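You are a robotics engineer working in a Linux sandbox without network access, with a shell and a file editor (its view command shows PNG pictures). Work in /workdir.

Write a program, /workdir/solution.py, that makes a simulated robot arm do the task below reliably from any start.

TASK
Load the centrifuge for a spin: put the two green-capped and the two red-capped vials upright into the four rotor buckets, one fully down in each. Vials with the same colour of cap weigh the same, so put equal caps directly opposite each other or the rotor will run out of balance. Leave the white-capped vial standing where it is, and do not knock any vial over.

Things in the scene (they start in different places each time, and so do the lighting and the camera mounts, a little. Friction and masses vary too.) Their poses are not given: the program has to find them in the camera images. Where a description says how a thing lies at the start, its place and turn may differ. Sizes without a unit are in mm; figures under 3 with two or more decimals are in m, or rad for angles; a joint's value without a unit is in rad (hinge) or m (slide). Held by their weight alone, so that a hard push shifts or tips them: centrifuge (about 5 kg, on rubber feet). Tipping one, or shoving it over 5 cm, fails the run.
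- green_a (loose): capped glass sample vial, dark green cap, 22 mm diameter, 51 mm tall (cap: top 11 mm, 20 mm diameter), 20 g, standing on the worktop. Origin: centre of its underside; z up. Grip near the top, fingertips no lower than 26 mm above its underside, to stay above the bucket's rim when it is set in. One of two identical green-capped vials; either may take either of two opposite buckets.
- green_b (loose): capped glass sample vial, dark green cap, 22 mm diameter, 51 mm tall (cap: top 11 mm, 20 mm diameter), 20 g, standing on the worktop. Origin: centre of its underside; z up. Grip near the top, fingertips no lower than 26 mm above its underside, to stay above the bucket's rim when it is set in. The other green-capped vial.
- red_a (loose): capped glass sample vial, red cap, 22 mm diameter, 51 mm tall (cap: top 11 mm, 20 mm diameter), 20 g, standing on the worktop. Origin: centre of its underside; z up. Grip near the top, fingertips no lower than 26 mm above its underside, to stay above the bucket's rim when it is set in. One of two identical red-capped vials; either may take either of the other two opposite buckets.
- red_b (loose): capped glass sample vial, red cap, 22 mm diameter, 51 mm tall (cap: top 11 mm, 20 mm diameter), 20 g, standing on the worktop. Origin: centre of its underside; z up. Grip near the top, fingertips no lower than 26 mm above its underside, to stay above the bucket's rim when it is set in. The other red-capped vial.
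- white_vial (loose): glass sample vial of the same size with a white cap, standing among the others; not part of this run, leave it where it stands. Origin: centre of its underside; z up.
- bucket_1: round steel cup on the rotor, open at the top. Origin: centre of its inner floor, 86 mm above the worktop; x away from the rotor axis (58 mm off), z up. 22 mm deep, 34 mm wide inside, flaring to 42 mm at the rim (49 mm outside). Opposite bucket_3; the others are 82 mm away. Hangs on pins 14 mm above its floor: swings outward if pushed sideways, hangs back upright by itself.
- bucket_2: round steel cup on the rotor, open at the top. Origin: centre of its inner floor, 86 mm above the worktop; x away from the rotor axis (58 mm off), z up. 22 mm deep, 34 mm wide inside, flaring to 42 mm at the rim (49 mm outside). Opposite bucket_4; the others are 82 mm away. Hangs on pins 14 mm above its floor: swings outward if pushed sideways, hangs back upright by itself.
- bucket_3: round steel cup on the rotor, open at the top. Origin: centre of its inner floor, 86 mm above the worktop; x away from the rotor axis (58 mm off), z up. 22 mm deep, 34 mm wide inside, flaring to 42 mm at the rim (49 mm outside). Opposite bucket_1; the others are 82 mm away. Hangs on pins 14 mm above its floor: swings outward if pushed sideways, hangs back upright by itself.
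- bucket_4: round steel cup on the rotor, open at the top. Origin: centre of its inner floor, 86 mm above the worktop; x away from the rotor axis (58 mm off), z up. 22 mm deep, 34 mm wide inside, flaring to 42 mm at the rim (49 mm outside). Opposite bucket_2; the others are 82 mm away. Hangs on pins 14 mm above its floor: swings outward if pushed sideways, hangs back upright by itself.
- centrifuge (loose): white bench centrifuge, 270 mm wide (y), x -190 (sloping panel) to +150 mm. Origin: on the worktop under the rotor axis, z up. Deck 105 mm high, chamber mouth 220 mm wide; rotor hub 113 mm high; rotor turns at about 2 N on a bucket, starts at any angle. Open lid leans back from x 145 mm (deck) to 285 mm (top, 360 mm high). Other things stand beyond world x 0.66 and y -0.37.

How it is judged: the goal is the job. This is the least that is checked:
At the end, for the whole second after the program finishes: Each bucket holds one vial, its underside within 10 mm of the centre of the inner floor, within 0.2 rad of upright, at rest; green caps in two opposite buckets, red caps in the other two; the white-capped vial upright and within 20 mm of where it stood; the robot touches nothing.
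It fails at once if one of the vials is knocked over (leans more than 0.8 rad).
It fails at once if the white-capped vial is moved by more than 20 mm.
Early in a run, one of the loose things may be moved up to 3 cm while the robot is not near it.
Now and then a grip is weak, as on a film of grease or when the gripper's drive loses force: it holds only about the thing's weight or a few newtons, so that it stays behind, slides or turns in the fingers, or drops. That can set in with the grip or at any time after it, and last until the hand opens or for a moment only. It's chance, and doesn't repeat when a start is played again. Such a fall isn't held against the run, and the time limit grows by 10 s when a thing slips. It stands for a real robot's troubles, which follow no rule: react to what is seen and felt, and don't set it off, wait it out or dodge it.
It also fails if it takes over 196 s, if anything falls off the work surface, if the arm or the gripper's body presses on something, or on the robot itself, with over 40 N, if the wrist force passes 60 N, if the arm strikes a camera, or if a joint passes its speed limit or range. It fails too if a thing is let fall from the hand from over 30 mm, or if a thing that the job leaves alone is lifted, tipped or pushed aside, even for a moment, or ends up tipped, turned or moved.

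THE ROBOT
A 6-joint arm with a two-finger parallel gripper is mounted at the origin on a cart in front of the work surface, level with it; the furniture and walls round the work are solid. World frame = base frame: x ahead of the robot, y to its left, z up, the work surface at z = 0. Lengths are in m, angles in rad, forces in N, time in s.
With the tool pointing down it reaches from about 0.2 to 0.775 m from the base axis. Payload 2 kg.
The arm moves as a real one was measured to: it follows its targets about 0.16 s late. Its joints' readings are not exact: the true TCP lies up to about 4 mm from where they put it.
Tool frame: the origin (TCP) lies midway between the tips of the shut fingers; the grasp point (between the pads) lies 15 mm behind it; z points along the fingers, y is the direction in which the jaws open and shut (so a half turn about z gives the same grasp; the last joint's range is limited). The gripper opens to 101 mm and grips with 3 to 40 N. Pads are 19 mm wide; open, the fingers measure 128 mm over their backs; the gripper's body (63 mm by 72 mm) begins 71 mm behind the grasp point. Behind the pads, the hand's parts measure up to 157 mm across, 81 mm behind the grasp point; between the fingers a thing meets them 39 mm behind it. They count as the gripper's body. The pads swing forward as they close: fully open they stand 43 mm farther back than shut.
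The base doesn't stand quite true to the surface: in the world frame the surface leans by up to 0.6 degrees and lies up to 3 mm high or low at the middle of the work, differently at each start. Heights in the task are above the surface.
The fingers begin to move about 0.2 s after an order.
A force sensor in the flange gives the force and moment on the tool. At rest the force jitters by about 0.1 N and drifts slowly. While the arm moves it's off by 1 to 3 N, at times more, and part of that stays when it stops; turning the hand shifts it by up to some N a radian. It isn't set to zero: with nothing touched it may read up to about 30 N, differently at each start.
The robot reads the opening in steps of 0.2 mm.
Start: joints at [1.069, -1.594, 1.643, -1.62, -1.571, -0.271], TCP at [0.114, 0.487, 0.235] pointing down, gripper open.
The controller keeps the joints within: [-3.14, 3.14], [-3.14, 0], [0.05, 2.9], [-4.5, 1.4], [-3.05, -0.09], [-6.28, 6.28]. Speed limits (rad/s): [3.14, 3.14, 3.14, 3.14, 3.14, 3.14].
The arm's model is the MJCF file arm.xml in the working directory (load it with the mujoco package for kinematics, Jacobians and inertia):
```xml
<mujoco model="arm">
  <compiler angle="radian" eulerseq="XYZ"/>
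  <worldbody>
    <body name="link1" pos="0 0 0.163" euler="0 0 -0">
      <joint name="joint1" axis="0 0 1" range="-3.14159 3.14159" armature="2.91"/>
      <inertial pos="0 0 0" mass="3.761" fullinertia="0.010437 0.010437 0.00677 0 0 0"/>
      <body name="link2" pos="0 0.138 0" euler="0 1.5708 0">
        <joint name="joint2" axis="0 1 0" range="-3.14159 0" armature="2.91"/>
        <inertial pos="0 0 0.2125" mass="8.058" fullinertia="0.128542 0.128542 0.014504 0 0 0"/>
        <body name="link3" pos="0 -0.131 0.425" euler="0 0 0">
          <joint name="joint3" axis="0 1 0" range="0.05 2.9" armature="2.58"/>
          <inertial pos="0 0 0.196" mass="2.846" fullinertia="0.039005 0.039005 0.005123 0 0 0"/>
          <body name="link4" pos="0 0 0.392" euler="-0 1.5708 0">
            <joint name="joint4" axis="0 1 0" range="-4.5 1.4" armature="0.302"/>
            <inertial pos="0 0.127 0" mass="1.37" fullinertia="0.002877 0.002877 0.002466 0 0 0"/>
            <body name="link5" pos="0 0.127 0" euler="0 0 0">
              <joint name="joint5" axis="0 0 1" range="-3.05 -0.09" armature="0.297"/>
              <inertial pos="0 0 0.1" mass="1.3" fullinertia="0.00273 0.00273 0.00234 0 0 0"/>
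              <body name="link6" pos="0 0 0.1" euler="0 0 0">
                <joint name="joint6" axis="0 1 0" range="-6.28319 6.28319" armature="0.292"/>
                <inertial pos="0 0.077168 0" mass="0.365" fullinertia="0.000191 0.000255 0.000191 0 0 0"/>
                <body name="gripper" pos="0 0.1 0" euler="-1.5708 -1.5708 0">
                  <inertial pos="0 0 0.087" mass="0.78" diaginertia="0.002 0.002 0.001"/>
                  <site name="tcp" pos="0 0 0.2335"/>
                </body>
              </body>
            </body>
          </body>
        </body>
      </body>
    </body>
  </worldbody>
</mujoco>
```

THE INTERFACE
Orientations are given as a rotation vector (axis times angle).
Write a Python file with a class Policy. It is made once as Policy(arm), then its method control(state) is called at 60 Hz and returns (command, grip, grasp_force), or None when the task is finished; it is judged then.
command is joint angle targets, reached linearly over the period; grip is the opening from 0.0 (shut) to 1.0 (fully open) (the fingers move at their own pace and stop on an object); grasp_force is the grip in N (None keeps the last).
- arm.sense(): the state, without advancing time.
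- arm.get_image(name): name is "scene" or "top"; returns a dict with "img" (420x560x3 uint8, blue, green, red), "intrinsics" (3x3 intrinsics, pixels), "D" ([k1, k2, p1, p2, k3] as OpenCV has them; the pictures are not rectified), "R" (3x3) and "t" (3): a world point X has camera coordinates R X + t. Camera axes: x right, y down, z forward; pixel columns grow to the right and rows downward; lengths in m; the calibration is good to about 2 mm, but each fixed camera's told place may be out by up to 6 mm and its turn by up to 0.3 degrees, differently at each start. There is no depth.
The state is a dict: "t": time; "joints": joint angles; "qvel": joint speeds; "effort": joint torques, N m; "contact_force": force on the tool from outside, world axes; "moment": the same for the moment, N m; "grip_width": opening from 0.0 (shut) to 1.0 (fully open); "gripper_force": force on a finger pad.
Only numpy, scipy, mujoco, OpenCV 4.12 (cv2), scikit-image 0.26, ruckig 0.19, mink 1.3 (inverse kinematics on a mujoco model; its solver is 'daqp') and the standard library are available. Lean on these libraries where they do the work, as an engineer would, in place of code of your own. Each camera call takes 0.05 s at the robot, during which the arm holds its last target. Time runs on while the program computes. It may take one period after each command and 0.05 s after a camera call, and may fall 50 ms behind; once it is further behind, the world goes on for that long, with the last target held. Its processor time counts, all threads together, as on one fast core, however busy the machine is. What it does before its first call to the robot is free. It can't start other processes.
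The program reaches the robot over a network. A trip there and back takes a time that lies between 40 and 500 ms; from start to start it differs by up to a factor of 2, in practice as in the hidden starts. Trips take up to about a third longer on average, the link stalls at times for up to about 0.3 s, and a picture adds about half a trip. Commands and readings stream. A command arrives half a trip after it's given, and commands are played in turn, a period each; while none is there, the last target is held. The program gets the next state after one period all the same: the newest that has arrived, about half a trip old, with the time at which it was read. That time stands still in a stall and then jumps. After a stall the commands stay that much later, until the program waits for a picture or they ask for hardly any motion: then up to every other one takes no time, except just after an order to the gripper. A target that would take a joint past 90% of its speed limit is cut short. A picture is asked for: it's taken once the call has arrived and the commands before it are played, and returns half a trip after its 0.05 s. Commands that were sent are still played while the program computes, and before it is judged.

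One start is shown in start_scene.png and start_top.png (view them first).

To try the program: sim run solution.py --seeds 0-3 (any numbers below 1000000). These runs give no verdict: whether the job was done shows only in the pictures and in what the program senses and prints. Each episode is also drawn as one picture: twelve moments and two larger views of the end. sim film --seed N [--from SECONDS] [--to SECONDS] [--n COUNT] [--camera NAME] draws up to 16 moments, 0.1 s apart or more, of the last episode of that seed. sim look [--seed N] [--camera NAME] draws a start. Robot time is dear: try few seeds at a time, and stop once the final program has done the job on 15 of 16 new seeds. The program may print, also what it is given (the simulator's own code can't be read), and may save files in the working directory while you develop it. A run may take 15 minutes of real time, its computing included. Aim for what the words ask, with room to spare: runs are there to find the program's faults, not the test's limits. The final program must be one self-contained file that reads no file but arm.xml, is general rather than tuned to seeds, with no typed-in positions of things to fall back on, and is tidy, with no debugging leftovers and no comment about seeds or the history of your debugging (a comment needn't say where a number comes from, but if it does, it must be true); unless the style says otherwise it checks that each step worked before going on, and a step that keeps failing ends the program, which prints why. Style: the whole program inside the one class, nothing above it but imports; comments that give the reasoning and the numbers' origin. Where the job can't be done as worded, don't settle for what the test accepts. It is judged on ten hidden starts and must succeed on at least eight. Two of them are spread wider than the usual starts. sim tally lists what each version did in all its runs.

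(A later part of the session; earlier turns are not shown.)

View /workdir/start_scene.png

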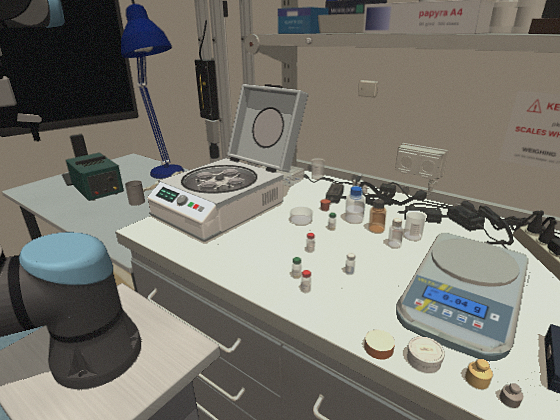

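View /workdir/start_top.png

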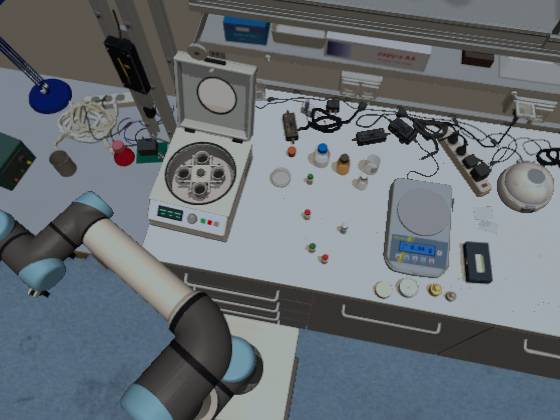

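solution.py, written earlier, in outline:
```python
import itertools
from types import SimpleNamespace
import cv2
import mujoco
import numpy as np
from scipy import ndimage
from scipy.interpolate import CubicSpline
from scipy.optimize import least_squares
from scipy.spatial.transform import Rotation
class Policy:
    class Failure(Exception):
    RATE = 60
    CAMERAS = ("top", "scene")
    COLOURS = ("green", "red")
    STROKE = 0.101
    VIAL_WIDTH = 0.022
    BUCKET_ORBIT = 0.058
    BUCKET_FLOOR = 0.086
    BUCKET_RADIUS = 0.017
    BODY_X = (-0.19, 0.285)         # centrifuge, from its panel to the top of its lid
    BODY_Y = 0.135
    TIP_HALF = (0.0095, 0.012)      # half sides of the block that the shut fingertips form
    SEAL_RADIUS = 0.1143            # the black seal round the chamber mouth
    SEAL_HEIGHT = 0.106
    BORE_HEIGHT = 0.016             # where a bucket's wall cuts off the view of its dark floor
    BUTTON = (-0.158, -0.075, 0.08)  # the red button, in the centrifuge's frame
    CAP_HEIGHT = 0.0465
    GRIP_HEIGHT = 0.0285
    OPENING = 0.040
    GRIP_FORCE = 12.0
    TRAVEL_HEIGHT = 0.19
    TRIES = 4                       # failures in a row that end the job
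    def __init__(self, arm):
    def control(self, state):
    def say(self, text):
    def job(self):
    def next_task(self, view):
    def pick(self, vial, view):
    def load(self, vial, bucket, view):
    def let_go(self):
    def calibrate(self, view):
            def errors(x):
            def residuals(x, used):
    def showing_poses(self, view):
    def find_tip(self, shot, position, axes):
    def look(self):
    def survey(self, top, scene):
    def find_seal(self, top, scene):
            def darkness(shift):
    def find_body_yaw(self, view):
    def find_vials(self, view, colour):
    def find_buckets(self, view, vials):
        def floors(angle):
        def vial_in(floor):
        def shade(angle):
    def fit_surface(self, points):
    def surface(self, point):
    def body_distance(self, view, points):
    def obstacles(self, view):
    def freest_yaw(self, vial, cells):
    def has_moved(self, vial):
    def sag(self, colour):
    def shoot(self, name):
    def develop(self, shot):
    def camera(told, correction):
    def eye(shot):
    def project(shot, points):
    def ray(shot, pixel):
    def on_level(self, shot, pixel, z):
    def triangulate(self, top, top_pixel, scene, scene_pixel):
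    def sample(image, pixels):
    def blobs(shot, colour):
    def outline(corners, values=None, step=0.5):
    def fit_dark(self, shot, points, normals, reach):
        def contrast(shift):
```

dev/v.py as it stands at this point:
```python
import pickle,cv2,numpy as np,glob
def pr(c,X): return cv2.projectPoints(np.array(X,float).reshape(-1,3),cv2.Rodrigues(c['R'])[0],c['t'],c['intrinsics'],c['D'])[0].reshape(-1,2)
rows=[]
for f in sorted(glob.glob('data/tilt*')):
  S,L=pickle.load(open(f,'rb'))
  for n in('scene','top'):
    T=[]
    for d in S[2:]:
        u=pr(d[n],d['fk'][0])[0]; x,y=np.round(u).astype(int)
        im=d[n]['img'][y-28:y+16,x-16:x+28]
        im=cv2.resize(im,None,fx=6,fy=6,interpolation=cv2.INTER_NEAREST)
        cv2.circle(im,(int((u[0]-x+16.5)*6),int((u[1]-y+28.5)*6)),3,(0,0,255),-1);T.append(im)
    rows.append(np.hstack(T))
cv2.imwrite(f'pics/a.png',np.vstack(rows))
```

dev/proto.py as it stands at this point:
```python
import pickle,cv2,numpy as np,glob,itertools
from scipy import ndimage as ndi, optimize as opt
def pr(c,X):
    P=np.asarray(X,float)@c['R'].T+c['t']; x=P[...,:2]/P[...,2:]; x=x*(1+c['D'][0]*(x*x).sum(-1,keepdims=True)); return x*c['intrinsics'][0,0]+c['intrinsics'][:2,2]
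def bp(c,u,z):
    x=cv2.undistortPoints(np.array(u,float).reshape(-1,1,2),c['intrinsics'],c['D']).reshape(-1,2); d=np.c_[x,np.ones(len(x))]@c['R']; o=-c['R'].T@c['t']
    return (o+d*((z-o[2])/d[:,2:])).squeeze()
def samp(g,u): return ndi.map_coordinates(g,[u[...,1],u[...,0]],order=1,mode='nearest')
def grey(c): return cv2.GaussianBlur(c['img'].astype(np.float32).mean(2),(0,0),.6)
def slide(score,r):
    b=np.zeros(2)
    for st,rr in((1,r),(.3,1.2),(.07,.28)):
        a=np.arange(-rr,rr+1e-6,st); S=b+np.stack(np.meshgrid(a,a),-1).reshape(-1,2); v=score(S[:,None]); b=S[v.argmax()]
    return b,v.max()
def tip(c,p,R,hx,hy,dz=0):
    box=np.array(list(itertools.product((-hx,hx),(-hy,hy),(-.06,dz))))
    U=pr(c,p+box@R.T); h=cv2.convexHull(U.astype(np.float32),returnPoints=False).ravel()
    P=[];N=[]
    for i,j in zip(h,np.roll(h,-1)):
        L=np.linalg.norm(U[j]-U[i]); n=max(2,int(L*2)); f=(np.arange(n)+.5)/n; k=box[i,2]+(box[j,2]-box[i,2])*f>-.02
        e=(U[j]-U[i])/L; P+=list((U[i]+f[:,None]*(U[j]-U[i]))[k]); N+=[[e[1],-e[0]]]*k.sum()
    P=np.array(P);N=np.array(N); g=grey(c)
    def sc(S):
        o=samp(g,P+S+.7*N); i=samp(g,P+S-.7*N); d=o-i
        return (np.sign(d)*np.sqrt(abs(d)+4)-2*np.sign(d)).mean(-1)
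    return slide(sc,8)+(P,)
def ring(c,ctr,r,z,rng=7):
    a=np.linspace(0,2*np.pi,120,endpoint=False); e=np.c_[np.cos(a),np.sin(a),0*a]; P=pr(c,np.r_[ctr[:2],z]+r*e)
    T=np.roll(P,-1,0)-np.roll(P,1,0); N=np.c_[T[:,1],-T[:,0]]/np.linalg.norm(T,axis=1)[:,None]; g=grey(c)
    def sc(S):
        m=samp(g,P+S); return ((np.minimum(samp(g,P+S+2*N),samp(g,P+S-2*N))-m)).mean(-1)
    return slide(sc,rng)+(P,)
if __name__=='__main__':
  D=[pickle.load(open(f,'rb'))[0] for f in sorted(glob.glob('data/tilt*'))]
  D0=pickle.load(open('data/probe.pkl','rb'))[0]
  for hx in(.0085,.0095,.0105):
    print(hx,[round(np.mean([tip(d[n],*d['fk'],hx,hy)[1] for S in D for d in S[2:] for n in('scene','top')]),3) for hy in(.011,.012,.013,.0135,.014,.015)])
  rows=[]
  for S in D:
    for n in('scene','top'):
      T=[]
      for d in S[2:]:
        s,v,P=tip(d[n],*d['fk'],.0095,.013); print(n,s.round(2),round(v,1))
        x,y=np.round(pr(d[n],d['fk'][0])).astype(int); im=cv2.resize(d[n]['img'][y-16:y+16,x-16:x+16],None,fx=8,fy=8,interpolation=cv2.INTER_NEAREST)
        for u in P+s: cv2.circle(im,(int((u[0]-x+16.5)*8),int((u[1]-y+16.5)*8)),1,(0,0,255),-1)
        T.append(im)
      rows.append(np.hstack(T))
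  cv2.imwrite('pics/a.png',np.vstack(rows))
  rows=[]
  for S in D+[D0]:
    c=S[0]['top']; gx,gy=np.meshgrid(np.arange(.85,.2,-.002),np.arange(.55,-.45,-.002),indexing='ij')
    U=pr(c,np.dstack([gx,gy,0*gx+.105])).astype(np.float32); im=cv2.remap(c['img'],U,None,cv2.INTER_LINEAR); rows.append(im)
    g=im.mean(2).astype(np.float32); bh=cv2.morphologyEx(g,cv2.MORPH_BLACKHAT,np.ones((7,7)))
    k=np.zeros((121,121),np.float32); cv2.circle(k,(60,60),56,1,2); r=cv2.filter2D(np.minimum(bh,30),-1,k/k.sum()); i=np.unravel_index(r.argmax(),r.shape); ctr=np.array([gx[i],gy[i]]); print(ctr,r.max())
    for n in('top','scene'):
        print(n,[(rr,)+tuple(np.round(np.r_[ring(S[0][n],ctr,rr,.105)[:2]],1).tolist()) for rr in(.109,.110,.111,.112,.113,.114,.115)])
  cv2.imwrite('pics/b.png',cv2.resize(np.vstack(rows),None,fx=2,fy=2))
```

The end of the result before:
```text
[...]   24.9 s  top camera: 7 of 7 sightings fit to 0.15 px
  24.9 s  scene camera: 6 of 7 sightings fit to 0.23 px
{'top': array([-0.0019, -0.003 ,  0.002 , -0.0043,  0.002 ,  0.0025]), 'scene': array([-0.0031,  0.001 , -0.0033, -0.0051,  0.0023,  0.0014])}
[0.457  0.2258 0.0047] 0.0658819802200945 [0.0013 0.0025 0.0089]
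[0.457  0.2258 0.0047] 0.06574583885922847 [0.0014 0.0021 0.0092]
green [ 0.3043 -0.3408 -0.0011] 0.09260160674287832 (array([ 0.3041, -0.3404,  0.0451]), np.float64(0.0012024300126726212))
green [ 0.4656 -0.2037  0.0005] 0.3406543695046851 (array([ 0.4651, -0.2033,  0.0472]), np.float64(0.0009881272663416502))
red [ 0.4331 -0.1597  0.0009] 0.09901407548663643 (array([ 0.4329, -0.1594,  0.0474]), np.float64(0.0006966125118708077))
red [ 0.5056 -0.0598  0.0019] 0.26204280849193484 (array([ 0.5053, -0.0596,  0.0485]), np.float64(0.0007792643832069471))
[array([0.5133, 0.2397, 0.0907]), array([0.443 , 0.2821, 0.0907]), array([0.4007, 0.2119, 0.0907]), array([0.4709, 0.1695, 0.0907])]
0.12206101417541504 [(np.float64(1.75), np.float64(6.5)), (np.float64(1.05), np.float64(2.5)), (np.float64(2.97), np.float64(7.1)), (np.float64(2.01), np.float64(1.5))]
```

```bash
cd /workdir; cat solution.py dev/tail.py > dev/logged.py; time sim run dev/logged.py --seeds 0-1
```

```text
seed 0: ran (112.51 s, 0.27 s of it while the program computed)
  peaks (forces smoothed over 0.04 s; joint_speed as a share of its limit): {'wrist_N': 18.21, 'joint_speed': 0.61}
  printed:
      13.7 s  top camera: 5 of 6 sightings fit to 0.08 px
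      13.7 s  scene camera: 6 of 6 sightings fit to 0.16 px
      18.7 s  0 seated; next the green vial at [ 0.422 -0.18   0.005]
      39.6 s  sag 20.0 mm; floor not felt at -3.1 mm
      43.0 s  1 seated; next the green vial at [ 0.544 -0.203  0.004]
      62.9 s  sag 20.0 mm; floor felt at +0.8 mm
      66.5 s  2 seated; next the red vial at [ 0.482 -0.324  0.004]
      85.3 s  sag 6.0 mm; floor felt at +3.7 mm
      88.5 s  3 seated; next the red vial at [ 0.668 -0.201  0.004]
     106.7 s  sag 1.0 mm; floor felt at -0.0 mm
     110.2 s  done: four vials seated, equal caps opposite
    saved /workdir/data/r12238_5864.pkl
seed 1: ran (14.11 s)
  peaks (forces smoothed over 0.04 s; joint_speed as a share of its limit): {'wrist_N': 1.24, 'joint_speed': 0.43}
  printed:
      11.9 s  giving up: the arm cannot reach [ 0.593 -0.251  0.22 ]
    saved /workdir/data/r6435_486.pkl
seed 0 drawn, picture: /workdir/pics/film_6_0.png
seed 1 drawn, picture: /workdir/pics/film_6_1.png
2 run

real	8m5.889s
user	0m0.086s
sys	0m0.012s
```

View /workdir/pics/film_6_0.png

```bash
cd /workdir; python -c "import matplotlib; print(matplotlib.__version__)"; cat > dev/ana.py <<'E'
import sys,pickle,glob,time,cv2,numpy as np
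sys.path.insert(0,'.')
from solution import Policy
np.set_printoptions(precision=4,suppress=True,linewidth=160)
S,L,said=pickle.load(open(sys.argv[1],'rb')); p=Policy(None)
def plot(series,t0,t1,W=1800,H=150):
    out=[]
    for name,ys in series:
        im=np.full((H,W,3),255,np.uint8); k=(T>=t0)&(T<=t1); lo=min(y[k].min() for y in ys); hi=max(y[k].max() for y in ys)+1e-9
        for t in np.arange(np.ceil(t0),t1,1 if t1-t0<40 else 5):
            x=int((t-t0)/(t1-t0)*W); cv2.line(im,(x,0),(x,H),(225,225,225)); cv2.putText(im,'%d'%t,(x,H-3),0,.35,(0,0,0))
        for y,c in zip(ys,((255,0,0),(0,150,0),(0,0,255))):
            cv2.polylines(im,[np.int32(np.c_[(T[k]-t0)/(t1-t0)*W,H-5-(y[k]-lo)/(hi-lo)*(H-10)])],False,c)
        cv2.putText(im,f'{name} {lo:.3f}..{hi:.3f}',(5,14),0,.5,(0,0,0)); im[-1]=0; out.append(im)
    return np.vstack(out)
T=np.array([l[0]['t'] for l in L]); F=np.array([l[0]['contact_force'] for l in L]); P=np.array([p.forward(l[0]['joints'])[0] for l in L]); C=np.array([l[1] for l in L])
Wd=np.array([l[0]['grip_width']*101 for l in L]); G=np.array([l[0]['gripper_force'] for l in L])
t0,t1=(float(sys.argv[2]),float(sys.argv[3])) if len(sys.argv)>2 else (0,T[-1])
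cv2.imwrite('pics/a.png',plot([('xy',[P[:,0],P[:,1]]),('z',[P[:,2],C[:,2]]),('Fxy',[F[:,0]-F[T>=t0][0,0],F[:,1]-F[T>=t0][0,1]]),('Fz',[F[:,2]]),('w',[np.minimum(Wd,45)]),('gf',[G])],t0,t1))
tiles=[]
for n,told,corr,st,pose in S:
    if n=='scene' and 8<st['grip_width']*101<30:
        sh=p.develop(p.camera(told,corr)); X=p.forward(st['joints'])[0]; u=p.project(sh,X+[0,0,.018]); x,y=u.round().astype(int)
        im=cv2.resize(told['img'][y-18:y+22,x-15:x+15],None,fx=10,fy=10,interpolation=cv2.INTER_NEAREST); cv2.circle(im,(int((u[0]-x+15.5)*10),int((u[1]-y+18.5)*10)),3,(0,255,255),-1); tiles.append(im)
        print(st['t'],[(c,(b-u).round(2),a) for c in p.COLOURS for b,a in p.blobs(sh,c) if np.linalg.norm(b-u)<9])
if tiles: cv2.imwrite('pics/b.png',np.hstack(tiles[:6]))
for a,b in zip(S,S[1:]):
    if a[0]=='top' and a[2].any():
        v=p.survey(*[p.develop(p.camera(s[1],s[2])) for s in(a,b)]); print(round(a[3]['t'],1),v.centre,[(b.vial.colour,((b.vial.base-b.floor)*1e3).round(1).tolist(),b.vial.scene_pixel is not None) for b in v.buckets if b.vial],round(np.degrees(p.bearing(v.buckets[0].floor-v.centre))%90,1))
E
python dev/ana.py data/r12238_5864.pkl 15 67
```

View /workdir/pics/a.png

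View /workdir/pics/b.png

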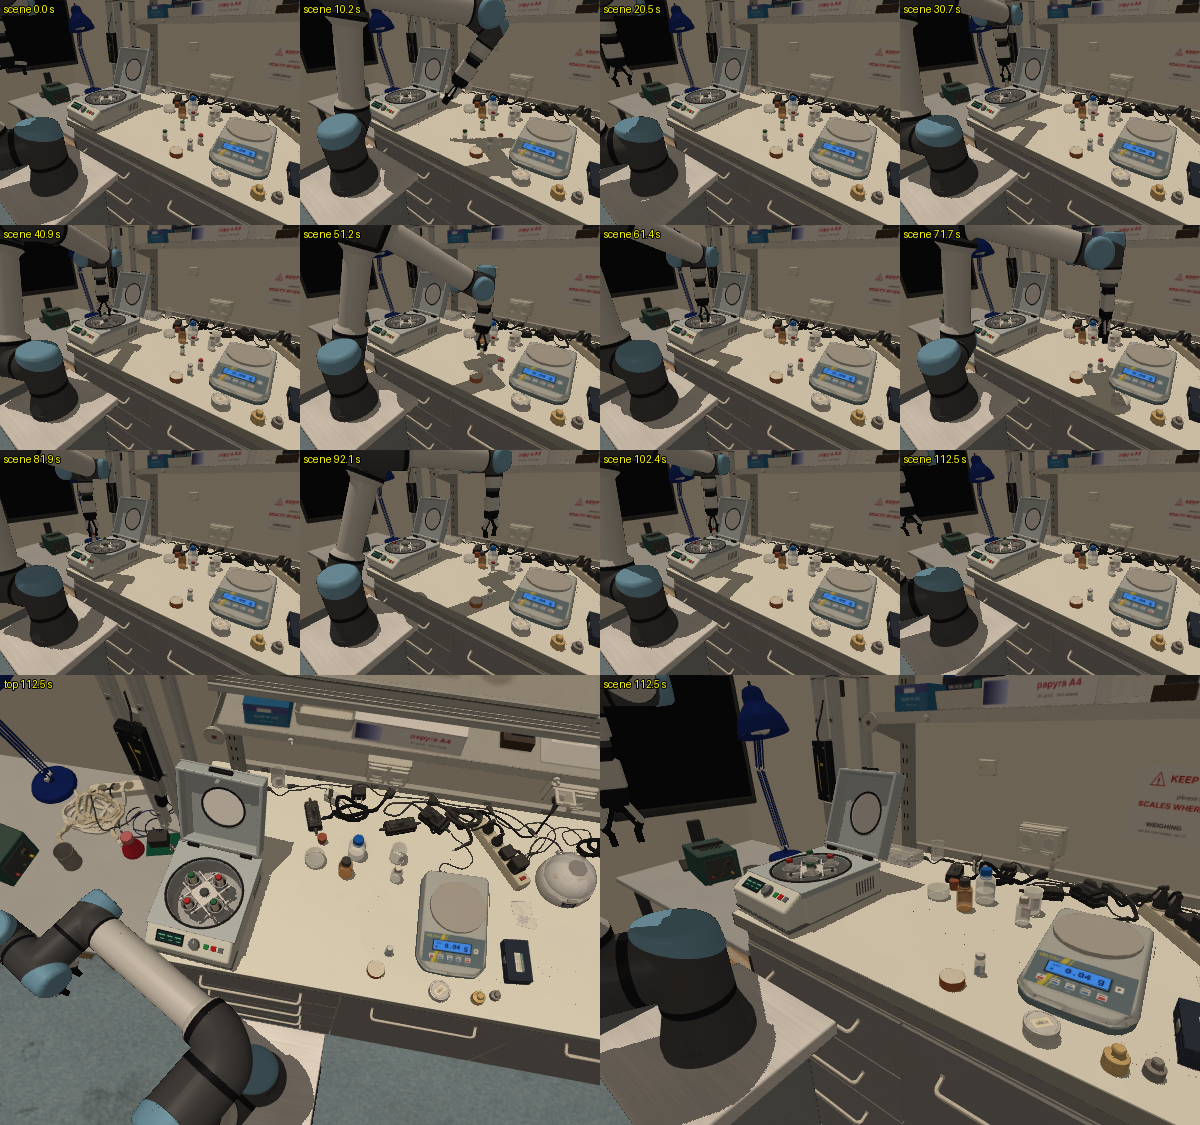

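```text
31.25 []
55.05 []
80.325 [('red', array([-0.04,  2.16]), np.int64(27))]
101.8667 [('red', array([-0.32,  0.43]), np.int64(18))]
18.7 [0.4727 0.2633 0.0054] [] 49.8
43.0 [0.4727 0.2632 0.0057] [('green', [-1.6, 0.8, 3.6], True)] 49.5
66.5 [0.4727 0.2632 0.0057] [('green', [-1.1, 0.8, 2.5], True), ('green', [0.5, 2.9, 1.9], True)] 49.9
88.5 [0.4727 0.2632 0.0057] [('green', [-0.4, 0.1, 2.7], True), ('red', [-1.7, -1.2, 0.0], True), ('green', [-0.5, 3.6, 2.0], True)] 51.0
110.2 [0.4727 0.2632 0.0057] [('red', [-1.3, 0.9, -0.1], True), ('green', [-0.4, 0.2, 2.5], True), ('red', [-1.9, -1.5, 0.0], True), ('green', [-0.6, 3.5, 2.7], True)] 50.7
Traceback (most recent call last):
  File "<string>", line 1, in <module>
    import matplotlib; print(matplotlib.__version__)
    ^^^^^^^^^^^^^^^^^
ModuleNotFoundError: No module named 'matplotlib'
```

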